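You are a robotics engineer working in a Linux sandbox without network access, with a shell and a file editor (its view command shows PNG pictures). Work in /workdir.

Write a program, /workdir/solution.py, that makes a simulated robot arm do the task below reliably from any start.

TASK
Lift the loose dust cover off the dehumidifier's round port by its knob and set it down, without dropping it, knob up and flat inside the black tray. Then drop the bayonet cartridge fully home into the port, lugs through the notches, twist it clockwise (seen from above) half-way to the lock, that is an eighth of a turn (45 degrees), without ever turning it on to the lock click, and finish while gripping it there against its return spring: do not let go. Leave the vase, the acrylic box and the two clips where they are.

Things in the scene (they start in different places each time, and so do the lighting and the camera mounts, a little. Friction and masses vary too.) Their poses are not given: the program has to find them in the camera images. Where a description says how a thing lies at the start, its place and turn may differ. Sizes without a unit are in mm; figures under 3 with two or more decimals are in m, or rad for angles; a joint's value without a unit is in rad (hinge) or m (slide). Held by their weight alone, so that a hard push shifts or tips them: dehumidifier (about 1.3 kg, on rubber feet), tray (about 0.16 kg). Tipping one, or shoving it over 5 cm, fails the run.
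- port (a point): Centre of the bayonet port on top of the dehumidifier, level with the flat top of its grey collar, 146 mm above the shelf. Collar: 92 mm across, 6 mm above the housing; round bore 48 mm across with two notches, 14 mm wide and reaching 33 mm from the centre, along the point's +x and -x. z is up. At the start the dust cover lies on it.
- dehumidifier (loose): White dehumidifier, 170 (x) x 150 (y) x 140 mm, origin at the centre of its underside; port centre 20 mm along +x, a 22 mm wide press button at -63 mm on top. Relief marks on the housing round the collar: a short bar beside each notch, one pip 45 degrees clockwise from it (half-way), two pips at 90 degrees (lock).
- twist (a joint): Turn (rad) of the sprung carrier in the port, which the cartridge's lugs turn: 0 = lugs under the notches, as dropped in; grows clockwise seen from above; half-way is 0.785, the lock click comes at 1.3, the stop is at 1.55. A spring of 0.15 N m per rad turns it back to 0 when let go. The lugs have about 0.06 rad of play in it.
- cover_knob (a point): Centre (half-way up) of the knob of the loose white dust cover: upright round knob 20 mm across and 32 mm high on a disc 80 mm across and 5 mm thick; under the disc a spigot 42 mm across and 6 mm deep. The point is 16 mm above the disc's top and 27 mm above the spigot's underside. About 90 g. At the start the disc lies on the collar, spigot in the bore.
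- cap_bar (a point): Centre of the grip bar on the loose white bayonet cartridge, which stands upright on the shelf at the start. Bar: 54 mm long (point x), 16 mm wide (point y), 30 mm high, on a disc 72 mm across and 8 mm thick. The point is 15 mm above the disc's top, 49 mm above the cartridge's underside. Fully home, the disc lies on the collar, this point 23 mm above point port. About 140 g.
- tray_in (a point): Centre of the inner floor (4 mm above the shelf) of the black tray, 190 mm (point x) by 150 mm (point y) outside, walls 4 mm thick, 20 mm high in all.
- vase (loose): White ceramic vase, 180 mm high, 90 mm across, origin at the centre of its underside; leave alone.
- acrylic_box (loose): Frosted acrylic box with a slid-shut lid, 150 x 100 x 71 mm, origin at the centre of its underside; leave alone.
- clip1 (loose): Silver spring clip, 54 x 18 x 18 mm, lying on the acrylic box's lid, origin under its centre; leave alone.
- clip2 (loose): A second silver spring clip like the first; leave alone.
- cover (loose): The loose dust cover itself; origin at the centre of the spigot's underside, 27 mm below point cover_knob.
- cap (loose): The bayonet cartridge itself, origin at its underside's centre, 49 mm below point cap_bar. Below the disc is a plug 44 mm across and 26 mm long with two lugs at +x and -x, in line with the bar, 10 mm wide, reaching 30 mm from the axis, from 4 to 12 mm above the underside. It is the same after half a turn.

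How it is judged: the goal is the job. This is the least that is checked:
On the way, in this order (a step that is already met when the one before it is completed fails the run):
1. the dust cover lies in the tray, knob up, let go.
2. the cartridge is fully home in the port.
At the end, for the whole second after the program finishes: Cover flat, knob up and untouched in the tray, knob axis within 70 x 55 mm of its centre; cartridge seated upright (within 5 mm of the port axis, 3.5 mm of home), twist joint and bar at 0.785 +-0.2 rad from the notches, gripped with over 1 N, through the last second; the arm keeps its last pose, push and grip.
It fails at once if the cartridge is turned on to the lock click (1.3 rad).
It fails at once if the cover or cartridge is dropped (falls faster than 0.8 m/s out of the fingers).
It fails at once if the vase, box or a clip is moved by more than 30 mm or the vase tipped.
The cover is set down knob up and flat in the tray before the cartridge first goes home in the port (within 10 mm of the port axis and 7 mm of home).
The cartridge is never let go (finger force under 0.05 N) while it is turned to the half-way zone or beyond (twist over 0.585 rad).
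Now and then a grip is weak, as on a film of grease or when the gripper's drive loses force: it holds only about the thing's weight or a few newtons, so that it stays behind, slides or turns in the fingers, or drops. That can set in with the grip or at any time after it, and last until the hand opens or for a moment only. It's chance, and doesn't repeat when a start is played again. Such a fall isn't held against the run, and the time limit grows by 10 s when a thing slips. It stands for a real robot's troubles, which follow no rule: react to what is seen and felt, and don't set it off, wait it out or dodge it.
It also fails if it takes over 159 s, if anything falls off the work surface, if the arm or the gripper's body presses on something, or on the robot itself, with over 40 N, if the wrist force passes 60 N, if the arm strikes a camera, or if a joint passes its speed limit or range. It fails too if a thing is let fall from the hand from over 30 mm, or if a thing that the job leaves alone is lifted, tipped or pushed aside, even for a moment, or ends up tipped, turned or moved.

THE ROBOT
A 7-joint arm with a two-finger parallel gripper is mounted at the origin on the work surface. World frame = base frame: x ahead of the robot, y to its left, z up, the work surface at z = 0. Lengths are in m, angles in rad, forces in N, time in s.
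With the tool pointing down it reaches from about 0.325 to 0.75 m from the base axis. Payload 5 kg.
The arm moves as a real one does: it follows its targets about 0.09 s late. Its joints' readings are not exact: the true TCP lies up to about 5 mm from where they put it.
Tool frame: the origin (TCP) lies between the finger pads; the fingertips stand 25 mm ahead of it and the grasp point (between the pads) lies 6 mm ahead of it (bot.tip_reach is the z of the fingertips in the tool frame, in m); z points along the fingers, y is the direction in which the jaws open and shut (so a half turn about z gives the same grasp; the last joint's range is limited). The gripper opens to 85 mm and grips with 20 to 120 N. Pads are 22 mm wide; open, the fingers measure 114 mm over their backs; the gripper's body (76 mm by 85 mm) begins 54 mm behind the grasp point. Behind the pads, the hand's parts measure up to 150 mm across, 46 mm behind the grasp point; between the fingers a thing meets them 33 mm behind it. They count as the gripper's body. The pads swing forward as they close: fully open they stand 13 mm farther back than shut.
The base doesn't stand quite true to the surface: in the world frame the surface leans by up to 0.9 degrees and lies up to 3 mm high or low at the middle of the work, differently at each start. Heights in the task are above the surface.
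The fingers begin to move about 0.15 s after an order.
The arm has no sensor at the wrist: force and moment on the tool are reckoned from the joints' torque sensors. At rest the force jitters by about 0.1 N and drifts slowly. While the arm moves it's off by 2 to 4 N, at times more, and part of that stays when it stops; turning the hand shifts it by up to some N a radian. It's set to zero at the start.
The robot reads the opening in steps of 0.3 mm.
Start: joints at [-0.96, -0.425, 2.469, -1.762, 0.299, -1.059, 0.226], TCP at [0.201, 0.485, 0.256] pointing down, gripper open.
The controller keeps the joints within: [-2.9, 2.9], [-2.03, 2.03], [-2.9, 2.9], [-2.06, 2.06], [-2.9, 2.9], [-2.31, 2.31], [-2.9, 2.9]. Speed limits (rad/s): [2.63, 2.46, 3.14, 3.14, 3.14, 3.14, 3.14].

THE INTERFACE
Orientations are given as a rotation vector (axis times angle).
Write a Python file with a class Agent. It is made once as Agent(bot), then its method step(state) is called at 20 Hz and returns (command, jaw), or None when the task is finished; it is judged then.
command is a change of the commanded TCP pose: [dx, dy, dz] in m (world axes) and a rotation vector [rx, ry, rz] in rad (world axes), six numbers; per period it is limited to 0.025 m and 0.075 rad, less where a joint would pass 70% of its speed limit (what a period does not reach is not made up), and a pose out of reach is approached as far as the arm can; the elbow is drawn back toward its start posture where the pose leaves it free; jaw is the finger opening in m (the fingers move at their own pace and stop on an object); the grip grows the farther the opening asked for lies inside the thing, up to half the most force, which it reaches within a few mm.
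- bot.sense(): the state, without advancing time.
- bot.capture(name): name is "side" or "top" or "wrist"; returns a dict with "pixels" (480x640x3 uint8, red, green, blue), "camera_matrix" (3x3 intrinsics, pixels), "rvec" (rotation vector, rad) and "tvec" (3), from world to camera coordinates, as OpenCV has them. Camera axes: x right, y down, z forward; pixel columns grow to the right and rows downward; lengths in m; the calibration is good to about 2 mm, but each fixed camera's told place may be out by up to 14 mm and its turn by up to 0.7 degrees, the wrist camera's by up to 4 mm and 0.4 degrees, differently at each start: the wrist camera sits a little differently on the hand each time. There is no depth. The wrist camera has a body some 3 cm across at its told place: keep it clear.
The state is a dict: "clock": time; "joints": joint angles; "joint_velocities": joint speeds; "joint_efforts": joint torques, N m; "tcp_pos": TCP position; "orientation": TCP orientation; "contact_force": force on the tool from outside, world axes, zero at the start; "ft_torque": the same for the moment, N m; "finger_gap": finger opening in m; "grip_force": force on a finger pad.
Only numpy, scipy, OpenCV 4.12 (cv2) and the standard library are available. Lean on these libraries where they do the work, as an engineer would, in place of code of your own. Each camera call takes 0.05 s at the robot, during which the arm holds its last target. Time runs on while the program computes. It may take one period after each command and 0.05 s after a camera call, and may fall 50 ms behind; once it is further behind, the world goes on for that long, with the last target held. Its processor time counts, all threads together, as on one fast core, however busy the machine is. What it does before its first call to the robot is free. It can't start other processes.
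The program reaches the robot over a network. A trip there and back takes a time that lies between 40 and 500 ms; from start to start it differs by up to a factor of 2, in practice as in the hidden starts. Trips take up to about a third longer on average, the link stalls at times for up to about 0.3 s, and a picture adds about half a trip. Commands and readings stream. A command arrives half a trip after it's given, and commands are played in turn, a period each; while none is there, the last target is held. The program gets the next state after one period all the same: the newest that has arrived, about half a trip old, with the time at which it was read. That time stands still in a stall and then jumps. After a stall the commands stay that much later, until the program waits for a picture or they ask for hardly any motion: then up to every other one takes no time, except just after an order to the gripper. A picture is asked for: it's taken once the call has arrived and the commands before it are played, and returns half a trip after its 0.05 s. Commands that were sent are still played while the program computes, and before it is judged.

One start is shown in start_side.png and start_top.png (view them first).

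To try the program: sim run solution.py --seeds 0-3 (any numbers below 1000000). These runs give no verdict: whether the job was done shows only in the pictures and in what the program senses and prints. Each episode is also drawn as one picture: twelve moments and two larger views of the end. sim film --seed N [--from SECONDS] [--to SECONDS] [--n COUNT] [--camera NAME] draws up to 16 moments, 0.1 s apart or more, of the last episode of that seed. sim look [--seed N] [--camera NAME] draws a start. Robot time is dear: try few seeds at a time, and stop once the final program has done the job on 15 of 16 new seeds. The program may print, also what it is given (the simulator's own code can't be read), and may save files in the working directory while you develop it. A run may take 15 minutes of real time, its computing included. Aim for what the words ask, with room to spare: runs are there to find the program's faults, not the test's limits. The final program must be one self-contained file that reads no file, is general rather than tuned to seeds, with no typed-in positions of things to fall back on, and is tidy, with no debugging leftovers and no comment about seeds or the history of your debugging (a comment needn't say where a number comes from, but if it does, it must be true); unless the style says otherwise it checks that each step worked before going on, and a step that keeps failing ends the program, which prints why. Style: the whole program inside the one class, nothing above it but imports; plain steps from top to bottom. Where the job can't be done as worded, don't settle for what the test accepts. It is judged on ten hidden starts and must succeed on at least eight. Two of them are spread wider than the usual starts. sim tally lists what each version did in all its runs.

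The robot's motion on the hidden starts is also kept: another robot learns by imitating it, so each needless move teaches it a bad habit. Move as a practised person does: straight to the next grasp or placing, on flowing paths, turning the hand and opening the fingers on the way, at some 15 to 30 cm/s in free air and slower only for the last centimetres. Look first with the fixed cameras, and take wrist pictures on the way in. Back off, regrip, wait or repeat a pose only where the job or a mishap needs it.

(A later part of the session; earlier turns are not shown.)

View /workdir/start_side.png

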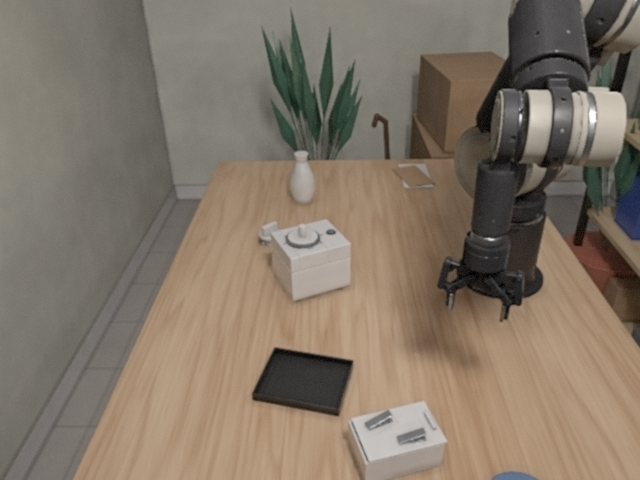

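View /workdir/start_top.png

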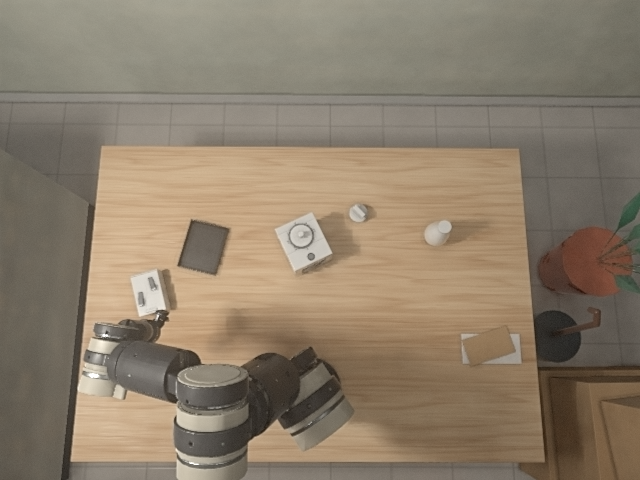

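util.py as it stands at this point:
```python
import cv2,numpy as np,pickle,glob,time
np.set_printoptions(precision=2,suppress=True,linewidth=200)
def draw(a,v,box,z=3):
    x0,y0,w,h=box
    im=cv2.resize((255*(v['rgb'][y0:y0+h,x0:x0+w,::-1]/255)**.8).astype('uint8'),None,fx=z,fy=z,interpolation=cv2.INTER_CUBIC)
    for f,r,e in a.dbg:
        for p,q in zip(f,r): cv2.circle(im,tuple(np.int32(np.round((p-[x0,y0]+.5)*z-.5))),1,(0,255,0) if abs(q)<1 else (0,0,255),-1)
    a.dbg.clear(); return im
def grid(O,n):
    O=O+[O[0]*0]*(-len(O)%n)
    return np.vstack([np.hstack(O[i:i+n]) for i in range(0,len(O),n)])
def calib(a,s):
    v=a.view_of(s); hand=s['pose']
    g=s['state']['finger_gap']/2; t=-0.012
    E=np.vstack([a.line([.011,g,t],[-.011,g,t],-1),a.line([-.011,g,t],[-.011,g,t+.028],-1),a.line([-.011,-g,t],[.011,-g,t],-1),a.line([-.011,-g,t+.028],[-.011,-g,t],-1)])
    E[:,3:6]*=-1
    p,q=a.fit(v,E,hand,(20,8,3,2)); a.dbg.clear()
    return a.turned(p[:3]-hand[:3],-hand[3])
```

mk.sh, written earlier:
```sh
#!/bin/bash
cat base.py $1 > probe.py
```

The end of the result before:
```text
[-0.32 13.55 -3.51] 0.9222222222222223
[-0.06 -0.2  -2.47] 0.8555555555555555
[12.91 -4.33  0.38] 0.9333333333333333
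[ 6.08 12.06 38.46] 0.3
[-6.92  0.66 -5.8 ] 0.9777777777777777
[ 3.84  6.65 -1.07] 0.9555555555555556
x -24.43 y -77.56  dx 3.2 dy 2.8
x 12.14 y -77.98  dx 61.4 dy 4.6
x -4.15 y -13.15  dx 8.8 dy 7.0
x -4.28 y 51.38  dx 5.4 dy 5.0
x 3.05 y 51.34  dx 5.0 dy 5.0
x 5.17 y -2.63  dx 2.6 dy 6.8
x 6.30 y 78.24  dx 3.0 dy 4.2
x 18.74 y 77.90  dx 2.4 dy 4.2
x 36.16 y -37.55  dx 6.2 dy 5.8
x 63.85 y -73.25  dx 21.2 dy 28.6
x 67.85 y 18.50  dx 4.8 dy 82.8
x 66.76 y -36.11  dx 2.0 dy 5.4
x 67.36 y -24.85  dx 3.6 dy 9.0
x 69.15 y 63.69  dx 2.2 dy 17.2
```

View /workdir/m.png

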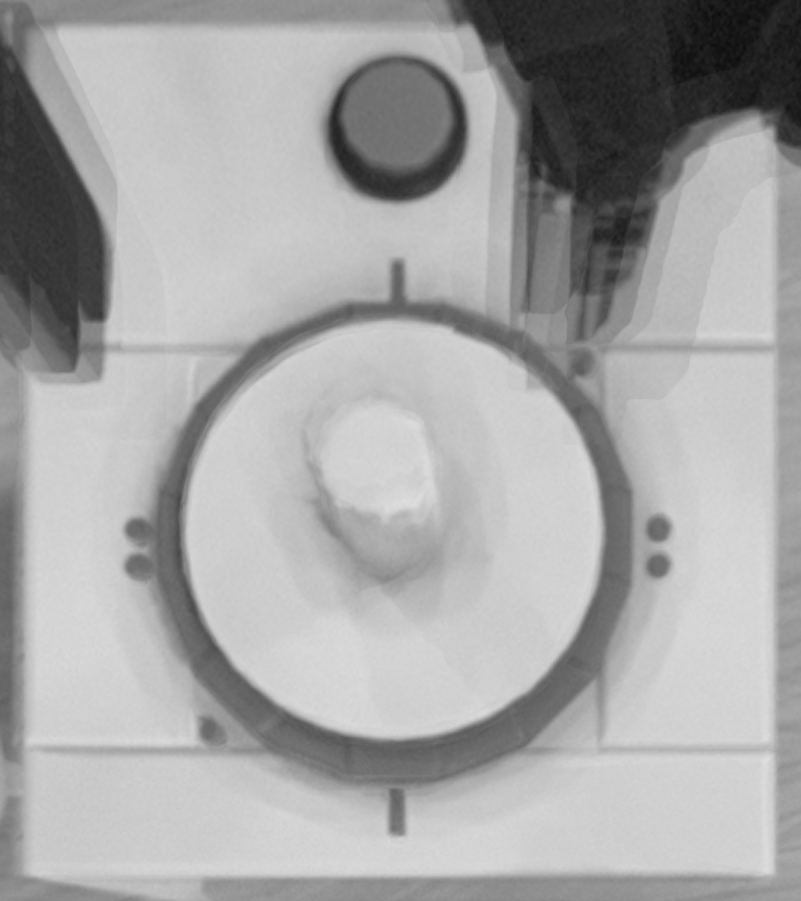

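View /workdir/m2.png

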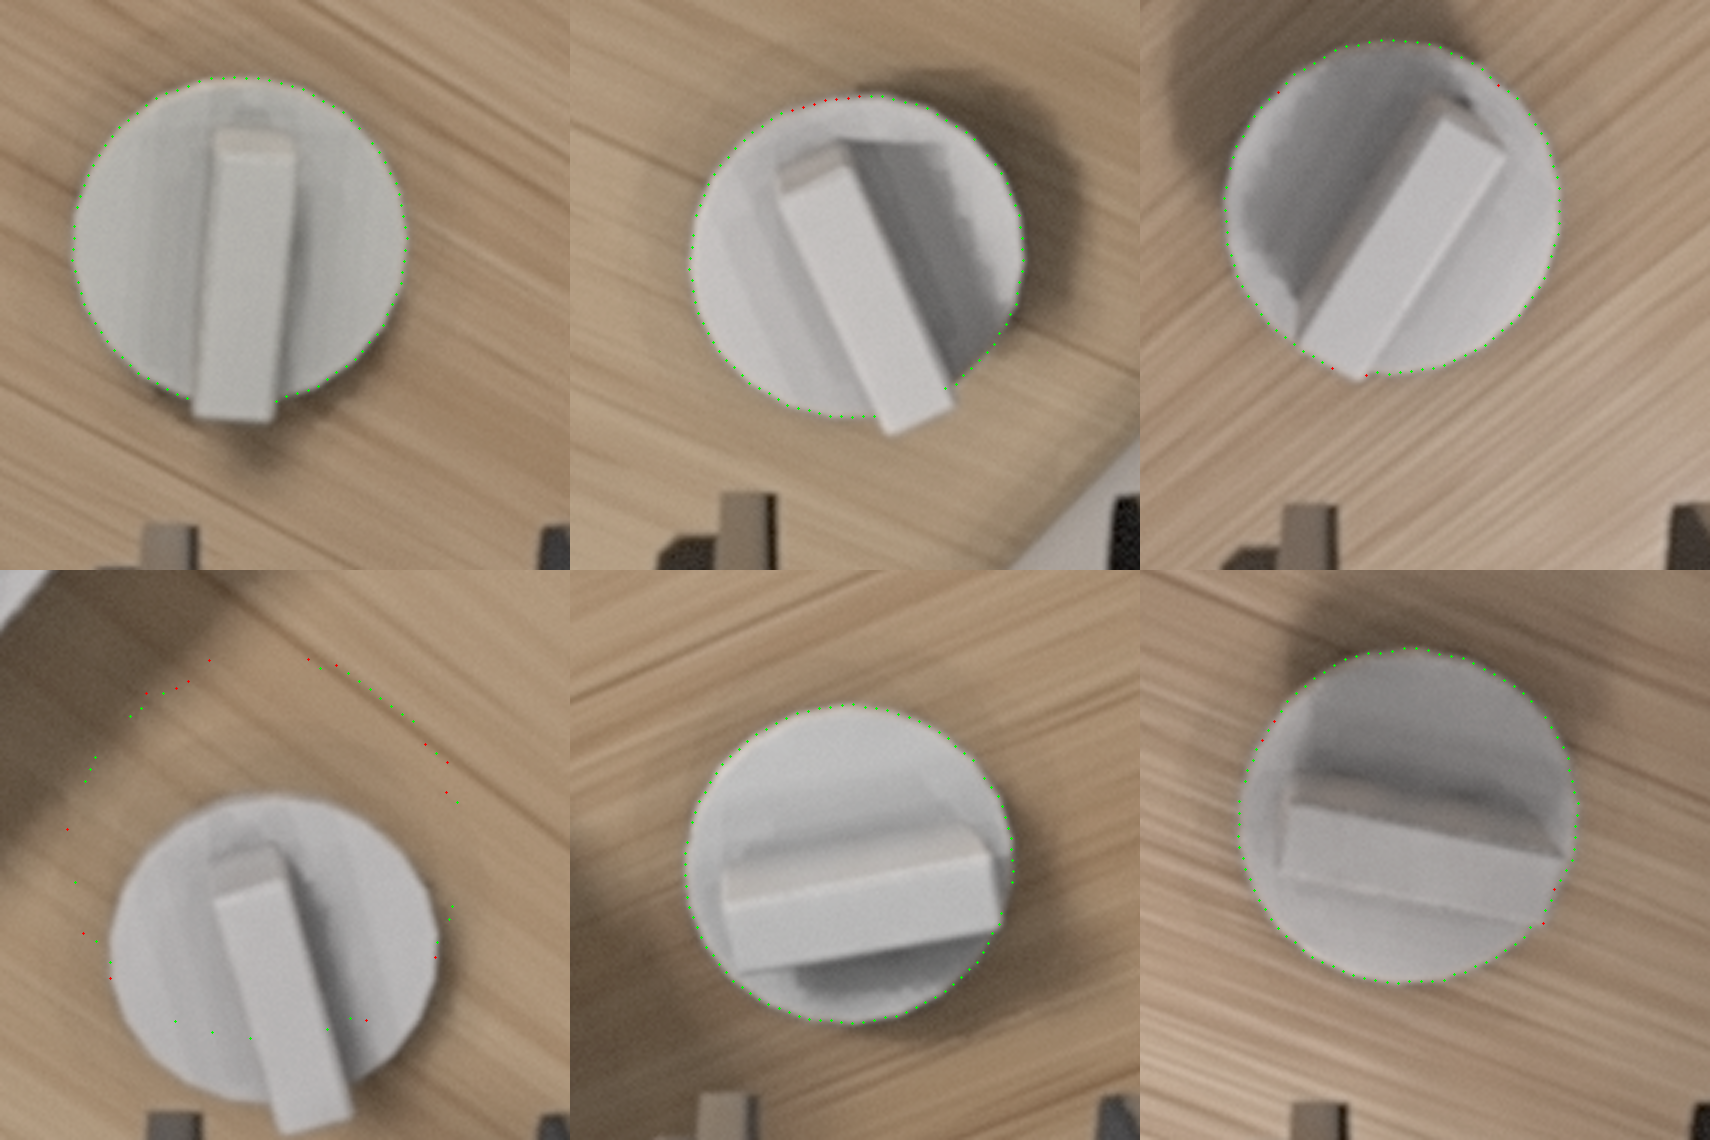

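```bash
cd /workdir; cat > p2.txt <<'E'

    def search(self, view, edges, poses):
        smooth = cv2.GaussianBlur(view["rgb"], (0, 0), 1.5)
        poses = np.asarray(poses)
        c, s = np.cos(poses[:, 3:]), np.sin(poses[:, 3:])
        def placed(p):
            return self.project(view, np.dstack([c * p[:, 0] - s * p[:, 1], s * p[:, 0] + c * p[:, 1], 0 * c + p[:, 2]]) + poses[:, None, :3])
        px = placed(edges)
        along = placed(edges[:, :3] + 1e-4 * edges[:, 3:6]) - px
        normal = along[..., ::-1] * [-1, 1] / np.linalg.norm(along, axis=2, keepdims=True)
        inner, outer = (cv2.remap(smooth, np.float32(px + k * normal), None, cv2.INTER_LINEAR, borderMode=cv2.BORDER_REPLICATE) for k in (-1.5, 1.5))
        step = np.where(edges[:, 6] == 0, np.linalg.norm(inner - outer, axis=2) / 3 ** 0.5, edges[:, 6] * (inner - outer).mean(2))
        return poses[np.sqrt(np.clip(step, 0, 25)).mean(1).argmax()]

    def around(self, pose, reach, step=0.002):
        d = np.arange(-reach, reach + step / 2, step)
        return np.array([[x, y, 0, 0] for x in d for y in d]) + pose

    def housing_edges(self, view, pose):
        parts = [self.rectangle(-0.105, 0.065, 0.075, -0.006, spacing=0.005)]
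        for side in (1, -1):
            parts.append(self.rectangle(side * 0.0525 - 0.0045, side * 0.0525 + 0.0045, 0.0015, -0.0052, -1, 0.001))
            for x, y in ((0.0036, -0.052), (-0.0036, -0.052), (0.0368, -0.0368)):
                pip = self.rim(view, pose, 0.0023, -0.0052, -0.0052, -1, 10)
                pip[:, :2] += side * x, side * y
                parts.append(pip)
        return np.vstack(parts)

    def job(self):
        import pickle,time
        np.set_printoptions(precision=4,suppress=True,linewidth=200)
        st=self.state; D={}; L=D['log']=[]
        x=Rotation.from_rotvec(st['orientation']).as_matrix()[:,0]
        self.pose=np.r_[st['tcp_pos'],np.arctan2(x[1],x[0])]; self.jaw=0.085
        off=np.zeros(3)
        def shot(n,c='wrist'):
            D[n]=self.bot.capture(c); D[n]['state']=s=self.bot.sense(); D[n]['pose']=self.pose
            print(n,s['clock'],self.pose,s['tcp_pos']-self.pose[:3],s['contact_force'],s['finger_gap'])
            v=self.view_of(D[n])
            if c=='wrist': v['eye']-=self.turned(off,self.pose[3])
            return v
        send=self.send
        def logged(p):
            L.append((self.state,p,self.jaw)); yield from send(p)
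        self.send=logged
        r=D['r']=self.survey(shot('top','top'))
        v=shot('start'); a=self; hand=self.pose
        g=st['finger_gap']/2; t=-0.012
        E=np.vstack([a.line([.011,g,t],[-.011,g,t],-1),a.line([-.011,g,t],[-.011,g,t+.028],-1),a.line([-.011,-g,t],[.011,-g,t],-1),a.line([-.011,-g,t+.028],[-.011,-g,t],-1)])
        E[:,3:6]*=-1
        p,q=a.fit(v,E,hand,(20,8,3,2)); off=a.turned(p[:3]-hand[:3],-hand[3])
        self.jaw=0.042
        az=lambda p:np.arctan2(p[1],p[0])
        yield from self.move([[*r['port'][:2],0.25,az(r['port'])]])
        yield from self.pause(.1)
        v=shot('cover'); p=np.r_[r['port'],r['yaw']]
        p=a.search(v,a.rim(v,p,.0465,0,-.006,-1,48),a.around(p,.04))
        port,q=a.fit(v,a.housing_edges(v,p),p,(8,4,2)); print('port',port,q)
        c,q=a.fit(v,a.rim(v,port,.0398,.005,0,1),port,(8,4,2),(0,1)); print('cover',c,q)
        shift=port[:3]-r['port']; y=self.pose[3]
        yield from self.move([[*c[:2],c[2]+.075,y],[*c[:2],c[2]+.035,y]],last=(.015,.06))
        self.jaw=0.008
        yield from self.pause(1.2)
        tray=r['tray']+shift; floor=port[2]-.142
        yield from self.move([[*c[:2],c[2]+.075,y],[*tray[:2],c[2]+.075,az(tray)],[*tray[:2],floor+.041+.05,az(tray)]],blend=.04)
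        yield from self.pause(.1)
        v=shot('tray')
        yield from self.move([[*tray[:2],floor+.041+.008,az(tray)]])
        yield from self.pause(.8)
        f0=self.state['contact_force'][2]
        for i in range(80):
            yield from self.send(self.pose-[0,0,.00025,0])
            if self.state['contact_force'][2]-f0>5: break
        print('touch',self.state['tcp_pos'][2]-floor-.041,self.pose[2]-floor-.041)
        for i in range(8):
            yield from self.pause(.2); print(self.state['tcp_pos']-self.pose[:3],self.state['contact_force'],self.state['grip_force'],self.state['finger_gap'])
        self.jaw=.04
        yield from self.pause(.4)
        cap=r['cap']+shift
        yield from self.move([[*tray[:2],.21,az(tray)],[*cap[:2],.21,az(cap)],[*cap[:2],.19,az(cap)]],blend=.04)
        yield from self.pause(.1)
        v=shot('cap'); p=np.r_[cap,0]
        p=a.search(v,a.rim(v,p,.0357,0,-.008,0,48),a.around(p,.03))
        p,q=a.fit(v,a.rim(v,p,.0357,0,-.008),p,(6,3,2),(0,1,2)); print('cap',p,q)
        bar=a.rectangle(-.027,.027,.008,.03,0,.002)
        p=a.search(v,bar,[[*p[:3],w] for w in np.radians(np.arange(0,180,2))])
        p,q=a.fit(v,bar,p,(3,2),(3,)); print('bar',p,q)
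        y=self.pose[3]+a.wrap(p[3]-self.pose[3],np.pi)
        yield from self.move([[*p[:2],.125,y],[*p[:2],p[2]+.03,y]],last=(.015,.06),blend=.03)
        self.jaw=.004
        yield from self.pause(1.2)
        yield from self.move([[*p[:2],port[2]+.09,y],[*port[:2],port[2]+.09,port[3]]],blend=.04)
        yield from self.pause(.1)
        v=shot('port')
        p2,q=a.fit(v,a.housing_edges(v,port),port,(6,3,2)); print('port',p2,q,p2-port)
        if q>.35: port=p2
        yield from self.move([[*port[:2],port[2]+.068,port[3]]])
        yield from self.pause(.8)
        f0=self.state['contact_force'][2]
        for i in range(160):
            yield from self.send(self.pose-[0,0,.00025,0])
            if self.state['contact_force'][2]-f0>6: break
        print('touch',self.state['tcp_pos'][2]-port[2]-.038,self.pose[2]-port[2]-.038)
        yield from self.move([[*self.pose[:2],self.state['tcp_pos'][2],self.pose[3]]])
        yield from self.pause(.6)
        shot('home')
        if self.pose[2]-port[2]-.038<.004:
            yield from self.move([self.pose-[0,0,0,.8]],speed=.15)
            yield from self.pause(1.5)
        shot('end')
        pickle.dump(D,open('data/b_%d.pkl'%time.time_ns(),'wb'))
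E
bash mk.sh p2.txt; sim run probe.py --seeds 0-2; python3 -c "
from util import *
D=[pickle.load(open(f,'rb')) for f in sorted(glob.glob('data/b_*'))]
I=[d[k]['pixels'][...,::-1] for k in ('tray','port','end') for d in D]
cv2.imwrite('m.png',grid(I,3))"; python3 -c "import matplotlib"
```

View /workdir/m.png

```text
seed 0: stopped at 14.53 s: the force at the wrist passed 60 N (14.53 s, 0.16 s of it while the program computed)
  peaks (forces smoothed over 0.04 s; joint_speed as a share of its limit): {'wrist_N': 60.04, 'joint_speed': 0.38}
  printed:
    top 0.5583 [0.2009 0.4849 0.2561 1.1781] [-0.  0.  0.] [-0.0879 -0.1869  0.0184] 0.085408
    start 1.5167 [0.2009 0.4849 0.2561 1.1781] [-0.  0.  0.] [ 0.0429 -0.1488  0.0357] 0.085408
    cover 5.1833 [ 0.556  -0.012   0.25   -0.0216] [0.0002 0.0027 0.0015] [ 2.3182 -4.5854 -0.4226] 0.042075999999999995
    port [ 0.5462 -0.0142  0.1481 -0.5793] 0.6956521739130435
    cover [ 0.5451 -0.0144  0.1481 -0.5793] 0.7666666666666667
    tray 10.3917 [ 0.5522 -0.3412  0.0971 -0.5535] [ 0.0014 -0.0002  0.0034] [ 3.3381 -6.7471 -1.6541] 0.018212
    touch -0.0005327087348871787 -0.0037500000000000103
    [ 0.0003 -0.0005  0.0031] [-2.0879  0.173  29.8663] 61.8260657787323 0.018212
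seed 1: stopped at 13.01 s: the force at the wrist passed 60 N (13.01 s, 0.17 s of it while the program computed)
  peaks (forces smoothed over 0.04 s; joint_speed as a share of its limit): {'wrist_N': 60.42, 'joint_speed': 0.28}
  printed:
    top 0.45 [0.2009 0.4847 0.256  1.178 ] [0. 0. 0.] [-0.018   0.0662  0.0515] 0.085408
    start 1.25 [0.2009 0.4847 0.256  1.178 ] [ 0.0001 -0.      0.    ] [-0.0063 -0.1478  0.1209] 0.085408
    cover 4.6417 [0.64   0.093  0.25   0.1443] [-0.      0.0027  0.0029] [-3.4025  0.066  -0.091 ] 0.042075999999999995
    port [0.6551 0.0675 0.1461 0.5419] 0.6
    cover [0.6554 0.0678 0.1461 0.5419] 0.7
    tray 9.5417 [0.5441 0.3225 0.0951 0.535 ] [0.0005 0.0019 0.0032] [-1.2941 -0.1174 -0.8711] 0.018212
    touch 0.0019610447358564334 -0.0007500000000000076
    [0.0002 0.0002 0.0026] [-11.143   -4.0453  34.6553] 62.23810315132141 0.018212
seed 2: ran (38.83 s, 0.3 s of it while the program computed)
  peaks (forces smoothed over 0.04 s; joint_speed as a share of its limit): {'wrist_N': 58.94, 'joint_speed': 0.32}
  printed:
    top 0.3667 [0.2009 0.485  0.2563 1.1781] [0. 0. 0.] [-0.0324 -0.1545 -0.1112] 0.085408
    start 1.2167 [0.2009 0.485  0.2563 1.1781] [0. 0. 0.] [ 0.0345 -0.1181  0.0088] 0.085408
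    cover 4.9083 [ 0.646  -0.039   0.25   -0.0603] [0.0005 0.0023 0.0027] [-0.0012 -1.5349  0.2051] 0.042075999999999995
    port [ 0.6306 -0.0434  0.1469 -0.4915] 0.6173913043478261
    cover [ 0.6295 -0.0434  0.1469 -0.4915] 0.5666666666666667
    tray 9.6417 [ 0.5376 -0.3074  0.0959 -0.5194] [ 0.0015 -0.0005  0.0035] [-2.2472 -1.3335  0.2989] 0.018212
    touch -0.0018900683074593513 -0.0040000000000000105
    [ 0.0003 -0.0003  0.002 ] [-8.3467  3.6033 33.6045] 62.22463846206665 0.018212
    [ 0.0005 -0.0005  0.0018] [-12.0831   9.1691  57.627 ] 64.85456585884094 0.018212
    [ 0.0005 -0.0006  0.0018] [-11.6355   8.7194  56.5723] 64.86923217773438 0.018212
    [ 0.0005 -0.0006  0.0018] [-11.625    8.7508  56.5441] 64.8690676689148 0.018212
    [ 0.0005 -0.0006  0.0018] [-11.6321   8.7602  56.552 ] 64.86907839775085 0.018212
    [ 0.0005 -0.0006  0.0018] [-11.6188   8.7871  56.5136] 64.86922860145569 0.018212
    [ 0.0005 -0.0006  0.0018] [-11.5321   8.7713  56.5294] 64.86919641494751 0.018212
    [ 0.0005 -0.0006  0.0018] [-11.568    8.7978  56.5106] 64.86918568611145 0.018212
    cap 19.6917 [0.5016 0.3676 0.19   0.6324] [ 0.0005 -0.0006  0.0013] [-1.0096 -1.1462 -0.4631] 0.039878
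    cap [0.4982 0.3608 0.0339 0.    ] 0.9222222222222223
    bar [0.4982 0.3608 0.0339 0.929 ] 0.5571428571428572
    port 25.5917 [ 0.6306 -0.0434  0.2369 -0.4915] [-0.      0.0022  0.0014] [-2.4522 -1.5583 -1.2324] 0.014758
    port [ 0.6307 -0.0428  0.1463 -0.4914] 0.5043478260869565 [ 0.0001  0.0006 -0.0006  0.0001]
    touch 0.0023695699120142646 0.0002499999999999794
    home 34.0333 [ 0.6307 -0.0428  0.1867 -0.4914] [ 0.0003 -0.0003 -0.0002] [-3.1877  0.0685 14.4675] 0.014758
    end 37.375 [ 0.6307 -0.0428  0.1867 -1.2914] [ 0.0004 -0.0004  0.0001] [ 0.8789 -0.318   4.1978] 0.014758
seed 0 drawn, picture: /workdir/pics/film_11_0.png
seed 1 drawn, picture: /workdir/pics/film_11_1.png
seed 2 drawn, picture: /workdir/pics/film_11_2.png
3 run
Traceback (most recent call last):
  File "<string>", line 1, in <module>
    import matplotlib
ModuleNotFoundError: No module named 'matplotlib'
```

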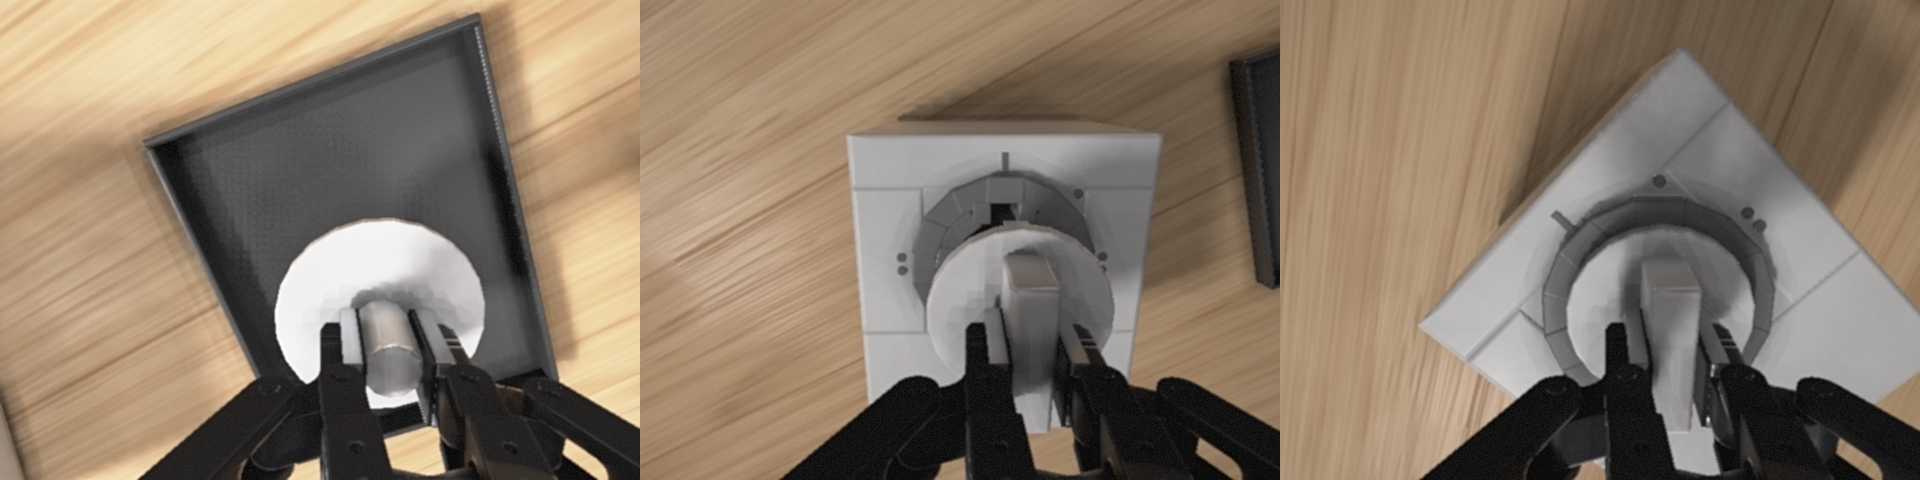

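```bash
cd /workdir; python3 -c "
from util import *
D=pickle.load(open(sorted(glob.glob('data/b_*'))[0],'rb'))
for s,p,j in D['log']:
    t=s['clock']
    if 4.5<t<7.5 or 11.2<t<13.4 or 21<t<22.6 or 25.4<t<27.2 or 31.8<t<36.9: print('%.2f'%t,(p[:3]*1000),'%.2f'%p[3],s['tcp_pos']*1000,s['contact_force'],s['ft_torque'],'%.0f %.1f %.1f'%(j*1000,s['finger_gap']*1000,s['grip_force']))
" | awk 'NR%2==0 || ($1>11.9 && $1<13)'
```

```text
5.01 [642.2  -40.02 243.53] -0.06 [646.49 -36.6  252.27] [-0.02 -1.1  -0.42] [ 0.07 -0.02  0.02] 42 42.1 0.0
5.11 [635.63 -41.79 231.96] -0.06 [646.2  -37.01 250.74] [ 0.03 -1.52 -0.31] [ 0.07 -0.02  0.01] 42 42.1 0.0
5.21 [630.41 -43.2  214.43] -0.06 [645.99 -37.78 249.62] [-0.8  -1.65  0.31] [ 0.02 -0.02 -0.04] 42 42.1 0.0
5.31 [629.51 -43.44 201.15] -0.06 [645.94 -38.6  249.45] [-0.67 -1.28  0.39] [ 0.03 -0.06 -0.06] 42 42.1 0.0
5.41 [629.51 -43.44 194.02] -0.06 [645.05 -40.22 246.99] [-1.27 -0.75  2.13] [-0.08 -0.09 -0.11] 42 42.1 0.0
5.51 [629.51 -43.44 188.14] -0.06 [639.93 -42.64 238.34] [-1.84 -1.58  0.23] [ 0.06 -0.1  -0.11] 42 42.1 0.0
5.61 [629.51 -43.44 182.85] -0.06 [633.44 -44.39 225.62] [-1.32 -1.31  0.  ] [ 0.06 -0.01 -0.05] 42 42.1 0.0
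5.71 [629.51 -43.44 181.92] -0.06 [630.06 -43.77 211.62] [-1.18 -2.88  0.57] [ 0.05 -0.   -0.04] 8 42.1 0.0
5.81 [629.51 -43.44 181.92] -0.06 [629.66 -42.59 199.8 ] [-1.61 -1.25  0.39] [ 0.02 -0.06 -0.11] 8 42.1 0.0
5.91 [629.51 -43.44 181.92] -0.06 [629.46 -43.53 190.85] [-1.98 -0.31  0.21] [-0.04 -0.08 -0.16] 8 42.1 0.0
6.01 [629.51 -43.44 181.92] -0.06 [629.3  -44.3  184.47] [-1.26 -0.38 -0.03] [-0.03 -0.05 -0.09] 8 42.1 0.0
6.11 [629.51 -43.44 181.92] -0.06 [629.06 -43.75 181.1 ] [-0.92 -0.01 -0.54] [ 0.03 -0.04 -0.06] 8 42.1 0.0
6.21 [629.51 -43.44 181.92] -0.06 [629.3  -43.61 181.26] [-0.87 -0.83 -0.15] [ 0.02 -0.05 -0.05] 8 39.6 0.0
6.31 [629.51 -43.44 181.92] -0.06 [629.82 -43.36 182.36] [ 0.33 -2.18 -0.59] [ 0.12 -0.01  0.04] 8 25.1 0.0
6.41 [629.51 -43.44 181.92] -0.06 [629.99 -43.16 182.92] [-0.28 -2.29  0.35] [0.11 0.05 0.04] 8 18.2 58.5
6.51 [629.51 -43.44 181.92] -0.06 [630.   -43.22 182.76] [-0.85 -1.86 10.74] [ 0.49  0.01 -0.01] 8 18.2 59.8
6.61 [629.51 -43.44 181.92] -0.06 [630.02 -43.32 182.66] [-1.33  1.2  21.31] [1.05 0.09 0.01] 8 18.2 60.9
6.71 [629.51 -43.44 181.92] -0.06 [630.03 -43.25 182.71] [-1.56 -0.69 15.08] [ 0.68  0.16 -0.  ] 8 18.2 60.5
6.81 [629.51 -43.44 181.92] -0.06 [630.03 -43.24 182.71] [-1.72 -0.93 14.61] [0.62 0.23 0.01] 8 18.2 60.4
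6.91 [629.51 -43.44 182.86] -0.06 [630.02 -43.27 182.7 ] [-2.08 -0.62 14.75] [0.64 0.27 0.01] 8 18.2 60.4
7.01 [629.51 -43.44 189.73] -0.06 [630.04 -43.25 182.71] [-2.37 -0.92 14.26] [0.59 0.32 0.  ] 8 18.2 60.3
7.11 [629.49 -43.5  203.32] -0.06 [630.03 -43.25 182.7 ] [-2.52 -0.99 14.35] [ 0.58  0.34 -0.01] 8 18.2 60.3
7.21 [627.48 -49.29 214.8 ] -0.07 [630.04 -43.26 182.7 ] [-2.58 -0.82 14.5 ] [ 0.59  0.34 -0.01] 8 18.2 60.3
7.31 [622.14 -64.61 220.84] -0.10 [630.03 -43.26 182.74] [-2.03 -0.65  9.72] [0.64 0.24 0.  ] 8 18.2 59.9
7.41 [614.3  -87.15 221.92] -0.14 [629.07 -43.68 184.06] [-0.27 -1.61 -1.88] [ 0.04 -0.01 -0.01] 8 18.2 58.5
11.25 [ 537.63 -307.38   52.17] -0.52 [ 539.67 -307.04   57.04] [-1.49 -2.33 -1.34] [ 0.11 -0.08  0.01] 8 18.2 58.6
11.35 [ 537.63 -307.38   51.67] -0.52 [ 539.67 -307.03   57.03] [-1.49 -2.34 -1.3 ] [ 0.11 -0.08  0.02] 8 18.2 58.6
11.45 [ 537.63 -307.38   51.17] -0.52 [ 539.72 -307.     56.56] [-2.   -2.46 -0.98] [ 0.11 -0.11 -0.02] 8 18.2 58.6
11.55 [ 537.63 -307.38   50.67] -0.52 [ 539.03 -307.16   55.03] [-1.95 -2.39 -1.3 ] [ 0.11 -0.1  -0.02] 8 18.2 58.6
11.65 [ 537.63 -307.38   50.17] -0.52 [ 538.11 -307.33   53.16] [-1.59 -1.75 -1.87] [ 0.11 -0.09 -0.01] 8 18.2 58.6
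11.75 [ 537.63 -307.38   49.67] -0.52 [ 537.61 -307.38   51.85] [-0.83 -1.89 -1.14] [ 0.08 -0.04  0.02] 8 18.2 58.6
11.85 [ 537.63 -307.38   49.17] -0.52 [ 537.6  -307.31   51.27] [-0.45 -1.88 -0.83] [ 0.05 -0.    0.05] 8 18.2 58.6
11.94 [ 537.63 -307.38   48.67] -0.52 [ 537.79 -307.27   51.05] [-0.6  -1.99 -0.5 ] [ 0.04 -0.02  0.05] 8 18.2 58.6
11.99 [ 537.63 -307.38   48.42] -0.52 [ 537.87 -307.27   50.94] [-0.51 -1.82 -0.27] [0.01 0.01 0.05] 8 18.2 58.6
12.05 [ 537.63 -307.38   48.17] -0.52 [ 537.93 -307.28   50.73] [-0.19 -2.05 -0.58] [0.04 0.   0.07] 8 18.2 58.6
12.10 [ 537.63 -307.38   47.92] -0.52 [ 537.92 -307.29   50.49] [-0.42 -1.95 -0.91] [ 0.06 -0.02  0.04] 8 18.2 58.6
12.14 [ 537.63 -307.38   47.67] -0.52 [ 537.9  -307.31   50.24] [-0.54 -1.66 -1.09] [ 0.07 -0.02  0.04] 8 18.2 58.6
12.20 [ 537.63 -307.38   47.42] -0.52 [ 537.81 -307.34   49.86] [-0.46 -1.82 -1.11] [ 0.07 -0.04  0.06] 8 18.2 58.6
12.25 [ 537.63 -307.38   47.17] -0.52 [ 537.74 -307.38   49.53] [-0.45 -1.65 -1.11] [ 0.04 -0.03  0.03] 8 18.2 58.6
12.30 [ 537.63 -307.38   46.92] -0.52 [ 537.68 -307.4    49.22] [-0.29 -1.66 -0.97] [ 0.06 -0.01  0.05] 8 18.2 58.6
12.35 [ 537.63 -307.38   46.67] -0.52 [ 537.65 -307.42   48.93] [-0.06 -1.94 -0.88] [ 0.07 -0.02  0.09] 8 18.2 58.6
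12.40 [ 537.63 -307.38   46.42] -0.52 [ 537.66 -307.41   48.67] [-0.28 -1.82 -0.75] [ 0.07 -0.01  0.05] 8 18.2 58.6
12.45 [ 537.63 -307.38   46.17] -0.52 [ 537.66 -307.39   48.42] [-0.33 -1.84 -0.78] [ 0.07 -0.01  0.06] 8 18.2 58.6
12.50 [ 537.63 -307.38   45.92] -0.52 [ 537.69 -307.39   48.2 ] [-0.18 -2.12 -1.1 ] [ 0.09 -0.02  0.08] 8 18.2 58.6
12.55 [ 537.63 -307.38   45.67] -0.52 [ 537.71 -307.38   47.97] [-0.36 -2.07 -1.05] [ 0.08 -0.02  0.07] 8 18.2 58.6
12.60 [ 537.63 -307.38   45.42] -0.52 [ 537.73 -307.36   47.74] [-0.63 -2.2  -1.37] [ 0.11 -0.04  0.05] 8 18.2 58.6
12.65 [ 537.63 -307.38   45.17] -0.52 [ 537.74 -307.36   47.51] [-0.86 -2.31 -0.9 ] [ 0.09 -0.05  0.06] 8 18.2 58.6
12.69 [ 537.63 -307.38   44.92] -0.52 [ 537.76 -307.35   47.31] [-0.83 -2.52 -0.61] [ 0.09 -0.02  0.05] 8 18.2 58.6
12.75 [ 537.63 -307.38   44.67] -0.52 [ 537.76 -307.33   47.01] [-0.77 -2.19 -0.86] [ 0.08 -0.04  0.05] 8 18.2 58.6
12.80 [ 537.63 -307.38   44.42] -0.52 [ 537.74 -307.34   46.75] [-1.07 -2.19 -0.94] [ 0.08 -0.06  0.02] 8 18.2 58.6
12.85 [ 537.63 -307.38   44.17] -0.52 [ 537.74 -307.33   46.48] [-1.52 -2.39 -0.34] [ 0.05 -0.03  0.02] 8 18.2 58.6
12.90 [ 537.63 -307.38   43.92] -0.52 [ 537.73 -307.35   46.23] [-1.4 -2.3 -0.8] [ 0.07 -0.04  0.01] 8 18.2 58.6
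12.95 [ 537.63 -307.38   43.67] -0.52 [ 537.7  -307.38   45.97] [-1.14 -2.44 -0.62] [ 0.06 -0.04  0.04] 8 18.2 58.6
12.99 [ 537.63 -307.38   43.42] -0.52 [ 537.68 -307.41   45.75] [-1.31 -2.16 -0.53] [ 0.05 -0.03 -0.  ] 8 18.2 58.6
13.05 [ 537.63 -307.38   43.17] -0.52 [ 537.68 -307.43   45.47] [-1.04 -2.02 -1.01] [ 0.08 -0.06  0.02] 8 18.2 58.6
13.15 [ 537.63 -307.38   42.67] -0.52 [ 537.69 -307.42   44.98] [-1.43 -2.42 -0.66] [ 0.07 -0.05  0.02] 8 18.2 58.6
13.25 [ 537.63 -307.38   42.17] -0.52 [ 537.72 -307.38   44.49] [-1.75 -2.24 -0.49] [ 0.05 -0.06 -0.01] 8 18.2 58.6
13.35 [ 537.63 -307.38   41.92] -0.52 [ 537.75 -307.41   44.03] [-2.11 -2.64  7.92] [0.12 0.02 0.  ] 8 18.2 59.6
21.09 [498.24 360.79  63.93] 0.93 [498.36 362.06  68.81] [ 0.84  0.81 -0.84] [0.05 0.09 0.07] 4 39.9 0.0
21.19 [498.24 360.79  63.93] 0.93 [498.41 362.36  66.17] [-0.87 -0.37 -0.26] [ 0.03 -0.03 -0.08] 4 39.9 0.0
21.29 [498.24 360.79  63.93] 0.93 [498.22 361.43  64.69] [-0.47 -0.19 -0.63] [ 0.02 -0.01 -0.03] 4 37.7 0.0
21.39 [498.24 360.79  63.93] 0.93 [498.58 361.62  64.94] [-16.74   1.34  59.68] [ 0.62  3.34 -0.  ] 4 23.2 30.1
21.48 [498.24 360.79  63.93] 0.93 [499.21 361.47  65.51] [-0.99  0.03 10.72] [ 0.22  0.32 -0.  ] 4 15.1 69.5
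21.59 [498.24 360.79  63.93] 0.93 [499.17 361.49  65.49] [ 1.3  -0.75  9.86] [ 0.08 -0.13 -0.07] 4 15.4 47.9
21.69 [498.24 360.79  63.93] 0.93 [499.17 361.49  65.44] [ 2.11 -0.37 14.66] [ 0.17 -0.27 -0.07] 4 15.7 31.2
21.79 [498.24 360.79  63.93] 0.93 [499.19 361.45  65.43] [ 1.15  1.03 15.22] [ 0.45 -0.1  -0.05] 4 15.7 30.4
21.89 [498.24 360.79  63.93] 0.93 [499.19 361.43  65.43] [ 0.75  1.63 15.38] [ 0.6  -0.01 -0.05] 4 15.7 30.3
21.99 [498.24 360.79  64.85] 0.93 [499.19 361.42  65.43] [ 0.36  1.71 15.55] [ 0.61  0.07 -0.04] 4 15.7 30.2
22.09 [498.24 360.79  71.59] 0.93 [499.2  361.41  65.43] [-0.04  1.   16.08] [ 0.5   0.18 -0.04] 4 15.7 30.3
22.19 [498.24 360.79  85.2 ] 0.93 [499.2  361.42  65.43] [-0.76  0.7  16.81] [ 0.42  0.28 -0.04] 4 15.7 30.3
22.28 [498.24 360.79 105.62] 0.93 [499.2  361.42  65.42] [-1.09  0.38 17.36] [ 0.36  0.35 -0.03] 4 15.7 30.3
22.39 [498.24 360.79 132.17] 0.93 [499.22 361.43  65.44] [-1.67  0.06 12.85] [ 0.33  0.49 -0.04] 4 15.7 29.1
22.49 [498.24 360.79 159.78] 0.93 [498.47 360.54  66.51] [-0.32 -1.58 -2.86] [ 0.11  0.   -0.12] 4 15.7 19.2
22.59 [498.24 360.79 187.4 ] 0.93 [497.44 358.19  73.63] [-0.94 -3.08 -4.49] [ 0.17  0.05 -0.2 ] 4 14.8 64.3
25.68 [630.65 -43.2  230.55] -0.49 [630.63 -41.47 237.97] [-2.51 -1.91 -1.44] [ 0.08 -0.09 -0.08] 4 14.8 64.6
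25.79 [630.68 -42.93 220.67] -0.49 [630.59 -41.81 237.12] [-1.95 -1.65 -1.73] [ 0.07 -0.08 -0.06] 4 14.8 64.6
25.89 [630.69 -42.78 215.17] -0.49 [630.56 -42.08 236.64] [-1.53 -1.47 -1.38] [ 0.03 -0.02 -0.02] 4 14.8 64.6
25.99 [630.69 -42.76 214.3 ] -0.49 [630.75 -42.77 236.62] [-1.18 -1.19 -1.29] [ 0.03 -0.   -0.01] 4 14.8 64.6
26.09 [630.69 -42.76 214.3 ] -0.49 [631.87 -43.46 234.89] [-0.43 -1.76 -1.1 ] [ 0.05 -0.04  0.02] 4 14.8 64.6
26.19 [630.69 -42.76 214.3 ] -0.49 [631.71 -42.68 227.75] [-2.45 -2.16 -0.96] [ 0.06 -0.09 -0.05] 4 14.8 64.6
26.29 [630.69 -42.76 214.3 ] -0.49 [630.73 -42.54 218.37] [-2.7  -1.59 -4.21] [ 0.19 -0.18 -0.1 ] 4 14.8 64.6
26.39 [630.69 -42.76 214.3 ] -0.49 [630.04 -43.12 212.98] [-3.26 -1.72 -3.07] [ 0.11 -0.15 -0.13] 4 14.8 64.6
26.49 [630.69 -42.76 214.3 ] -0.49 [630.29 -43.39 212.5 ] [-2.63 -1.74 -2.79] [ 0.1  -0.15 -0.09] 4 14.8 64.6
26.59 [630.69 -42.76 214.3 ] -0.49 [630.83 -42.98 213.87] [-3.12 -3.11 -2.73] [ 0.19 -0.18 -0.07] 4 14.8 64.6
26.69 [630.69 -42.76 214.3 ] -0.49 [631.09 -42.57 215.05] [-3.11 -3.57 -2.3 ] [ 0.18 -0.17 -0.04] 4 14.8 64.6
26.79 [630.69 -42.76 214.05] -0.49 [631.08 -42.56 215.26] [-3.1  -3.77 -2.19] [ 0.18 -0.17 -0.04] 4 14.8 64.6
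26.89 [630.69 -42.76 213.55] -0.49 [630.91 -42.71 214.74] [-3.11 -3.92 -1.71] [ 0.16 -0.14 -0.04] 4 14.8 64.6
26.99 [630.69 -42.76 213.05] -0.49 [630.74 -42.8  214.17] [-3.12 -3.2  -2.08] [ 0.15 -0.13 -0.05] 4 14.8 64.6
27.09 [630.69 -42.76 212.55] -0.49 [630.69 -42.81 214.  ] [-3.   -3.6  -2.02] [ 0.17 -0.13 -0.03] 4 14.8 64.6
27.19 [630.69 -42.76 212.05] -0.49 [630.76 -42.78 214.15] [-2.81 -3.48 -2.06] [ 0.16 -0.15 -0.02] 4 14.8 64.6
31.89 [630.69 -42.76 188.55] -0.49 [630.77 -42.77 190.85] [-1.28 -0.46 -2.17] [ 0.04 -0.07 -0.06] 4 14.8 64.6
31.99 [630.69 -42.76 188.05] -0.49 [630.77 -42.76 190.35] [-1.71 -0.6  -2.26] [ 0.04 -0.09 -0.09] 4 14.8 64.6
32.09 [630.69 -42.76 187.55] -0.49 [630.77 -42.76 189.86] [-1.86 -0.78 -2.49] [ 0.07 -0.11 -0.07] 4 14.8 64.6
32.19 [630.69 -42.76 187.05] -0.49 [630.77 -42.77 189.35] [-1.73 -0.55 -2.39] [ 0.05 -0.09 -0.1 ] 4 14.8 64.6
32.29 [630.69 -42.76 186.55] -0.49 [630.77 -42.76 188.85] [-1.51 -0.45 -2.37] [ 0.05 -0.08 -0.08] 4 14.8 64.6
32.39 [630.69 -42.76 186.05] -0.49 [630.77 -42.77 188.35] [-1.7  -0.81 -2.49] [ 0.08 -0.11 -0.07] 4 14.8 64.6
32.49 [630.69 -42.76 185.55] -0.49 [630.77 -42.76 187.85] [-2.71 -1.18 -2.2 ] [ 0.08 -0.13 -0.12] 4 14.8 64.6
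32.59 [630.69 -42.76 185.05] -0.49 [630.77 -42.76 187.36] [-2.84 -1.4  -1.95] [ 0.07 -0.13 -0.11] 4 14.8 64.6
32.69 [630.69 -42.76 184.55] -0.49 [630.76 -42.76 186.86] [-2.5  -1.31 -1.88] [ 0.06 -0.11 -0.1 ] 4 14.8 64.6
32.79 [630.69 -42.76 186.19] -0.49 [630.9  -42.83 186.56] [-3.71 -1.26  8.73] [ 0.35  0.29 -0.07] 4 14.8 66.1
32.89 [630.69 -42.76 186.67] -0.49 [630.99 -42.89 186.4 ] [-5.38 -0.96 15.96] [ 0.56  0.67 -0.06] 4 14.8 67.1
32.99 [630.69 -42.76 186.67] -0.49 [631.07 -42.95 186.25] [-7.11 -1.18 23.59] [ 0.76  1.06 -0.03] 4 14.8 68.2
33.09 [630.69 -42.76 186.67] -0.49 [631.16 -43.02 186.09] [-9.   -1.05 32.1 ] [ 0.97  1.5  -0.03] 4 14.8 69.4
33.19 [630.69 -42.76 186.67] -0.49 [631.18 -43.09 186.05] [-9.73  0.73 32.38] [ 1.4   1.59 -0.01] 4 14.8 69.6
33.28 [630.69 -42.76 186.67] -0.49 [630.95 -43.08 186.33] [-5.71  2.94 16.5 ] [ 1.45  0.66 -0.09] 4 14.8 67.2
33.39 [630.69 -42.76 186.67] -0.49 [630.95 -43.07 186.49] [-4.27  0.88 10.27] [ 0.84  0.37 -0.11] 4 14.8 66.3
33.49 [630.69 -42.76 186.67] -0.50 [630.96 -43.07 186.48] [-3.96  0.65 12.1 ] [ 0.84  0.28 -0.12] 4 14.8 66.4
34.13 [630.69 -42.76 186.67] -0.53 [630.95 -43.05 186.44] [-3.19  0.02 14.46] [ 0.83  0.19 -0.12] 4 14.8 67.0
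34.23 [630.69 -42.76 186.67] -0.60 [630.94 -43.07 186.44] [-3.2   0.03 14.42] [ 0.83  0.2  -0.12] 4 14.8 67.0
34.33 [630.69 -42.76 186.67] -0.67 [630.95 -43.05 186.44] [-3.18  0.04 14.42] [ 0.83  0.2  -0.12] 4 14.8 67.0
34.43 [630.69 -42.76 186.67] -0.74 [630.95 -43.05 186.44] [-3.55 -0.08 14.44] [ 0.8   0.3  -0.07] 4 14.8 67.0
34.53 [630.69 -42.76 186.67] -0.82 [630.8  -43.23 186.56] [-4.86 -0.69  7.77] [ 0.4   0.46 -0.06] 4 14.8 66.0
34.63 [630.69 -42.76 186.67] -0.89 [630.81 -43.72 186.88] [-3.92  1.79 -2.63] [ 0.52 -0.07 -0.17] 4 14.8 64.6
34.73 [630.69 -42.76 186.67] -0.97 [630.62 -43.86 186.73] [-2.69  2.98 -0.18] [1.07 0.05 0.03] 4 14.8 65.0
34.83 [630.69 -42.76 186.67] -1.04 [630.55 -43.9  186.49] [-5.42  1.06 14.78] [1.09 0.69 0.16] 4 14.8 66.9
34.92 [630.69 -42.76 186.67] -1.11 [630.66 -43.78 186.5 ] [-5.67  0.12 16.12] [1.25 0.72 0.25] 4 14.8 67.2
35.03 [630.69 -42.76 186.67] -1.19 [630.69 -43.68 186.55] [-5.72  1.82 13.14] [1.27 0.49 0.16] 4 14.8 66.9
35.13 [630.69 -42.76 186.67] -1.25 [630.72 -43.61 186.58] [-5.12  3.24 11.28] [1.37 0.34 0.12] 4 14.8 66.7
35.23 [630.69 -42.76 186.67] -1.29 [630.77 -43.57 186.58] [-2.58  3.44 13.65] [1.42 0.45 0.24] 4 14.8 66.8
35.33 [630.69 -42.76 186.67] -1.29 [630.83 -43.53 186.6 ] [-2.47  3.68 13.28] [1.53 0.31 0.26] 4 14.8 66.8
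35.43 [630.69 -42.76 186.67] -1.29 [630.91 -43.47 186.61] [-3.86  2.94 13.54] [1.66 0.11 0.33] 4 14.8 66.9
35.53 [630.69 -42.76 186.67] -1.29 [630.99 -43.46 186.63] [-3.52  5.01 14.14] [1.79 0.02 0.27] 4 14.8 66.9
35.63 [630.69 -42.76 186.67] -1.29 [631.15 -43.5  186.53] [-3.47  6.19 23.64] [2.23 0.25 0.39] 4 14.8 68.3
35.73 [630.69 -42.76 186.67] -1.29 [631.12 -43.48 186.44] [-0.92  1.79 21.11] [ 1.15 -0.14  0.29] 4 14.8 68.2
35.83 [630.69 -42.76 186.67] -1.29 [631.09 -43.3  186.54] [-0.25 -1.62 16.53] [ 0.26 -0.17  0.19] 4 14.8 67.4
35.93 [630.69 -42.76 186.67] -1.29 [631.21 -43.04 186.73] [ 0.55 -2.1   7.45] [-0.03 -0.23  0.16] 4 14.8 66.1
36.03 [630.69 -42.76 186.67] -1.29 [631.17 -43.09 186.74] [ 1.11 -1.03  6.1 ] [ 0.11 -0.41  0.13] 4 14.8 66.0
36.13 [630.69 -42.76 186.67] -1.29 [631.17 -43.11 186.72] [ 0.65 -0.96  7.62] [ 0.14 -0.36  0.16] 4 14.8 66.0
36.23 [630.69 -42.76 186.67] -1.29 [631.18 -43.12 186.7 ] [ 0.46 -1.05  8.36] [ 0.12 -0.32  0.14] 4 14.8 66.1
36.33 [630.69 -42.76 186.67] -1.29 [631.17 -43.1  186.69] [ 0.41 -1.05  8.16] [ 0.11 -0.34  0.13] 4 14.8 66.1
36.43 [630.69 -42.76 186.67] -1.29 [631.16 -43.12 186.7 ] [ 0.34 -1.17  7.78] [ 0.1  -0.34  0.12] 4 14.8 66.1
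36.53 [630.69 -42.76 186.67] -1.29 [631.16 -43.12 186.69] [ 0.35 -1.2   7.82] [ 0.09 -0.35  0.15] 4 14.8 66.1
36.63 [630.69 -42.76 186.67] -1.29 [631.16 -43.12 186.69] [ 0.29 -1.23  7.77] [ 0.09 -0.33  0.14] 4 14.8 66.1
36.73 [630.69 -42.76 186.67] -1.29 [631.16 -43.13 186.68] [ 0.31 -1.23  7.77] [ 0.08 -0.33  0.13] 4 14.8 66.1
```

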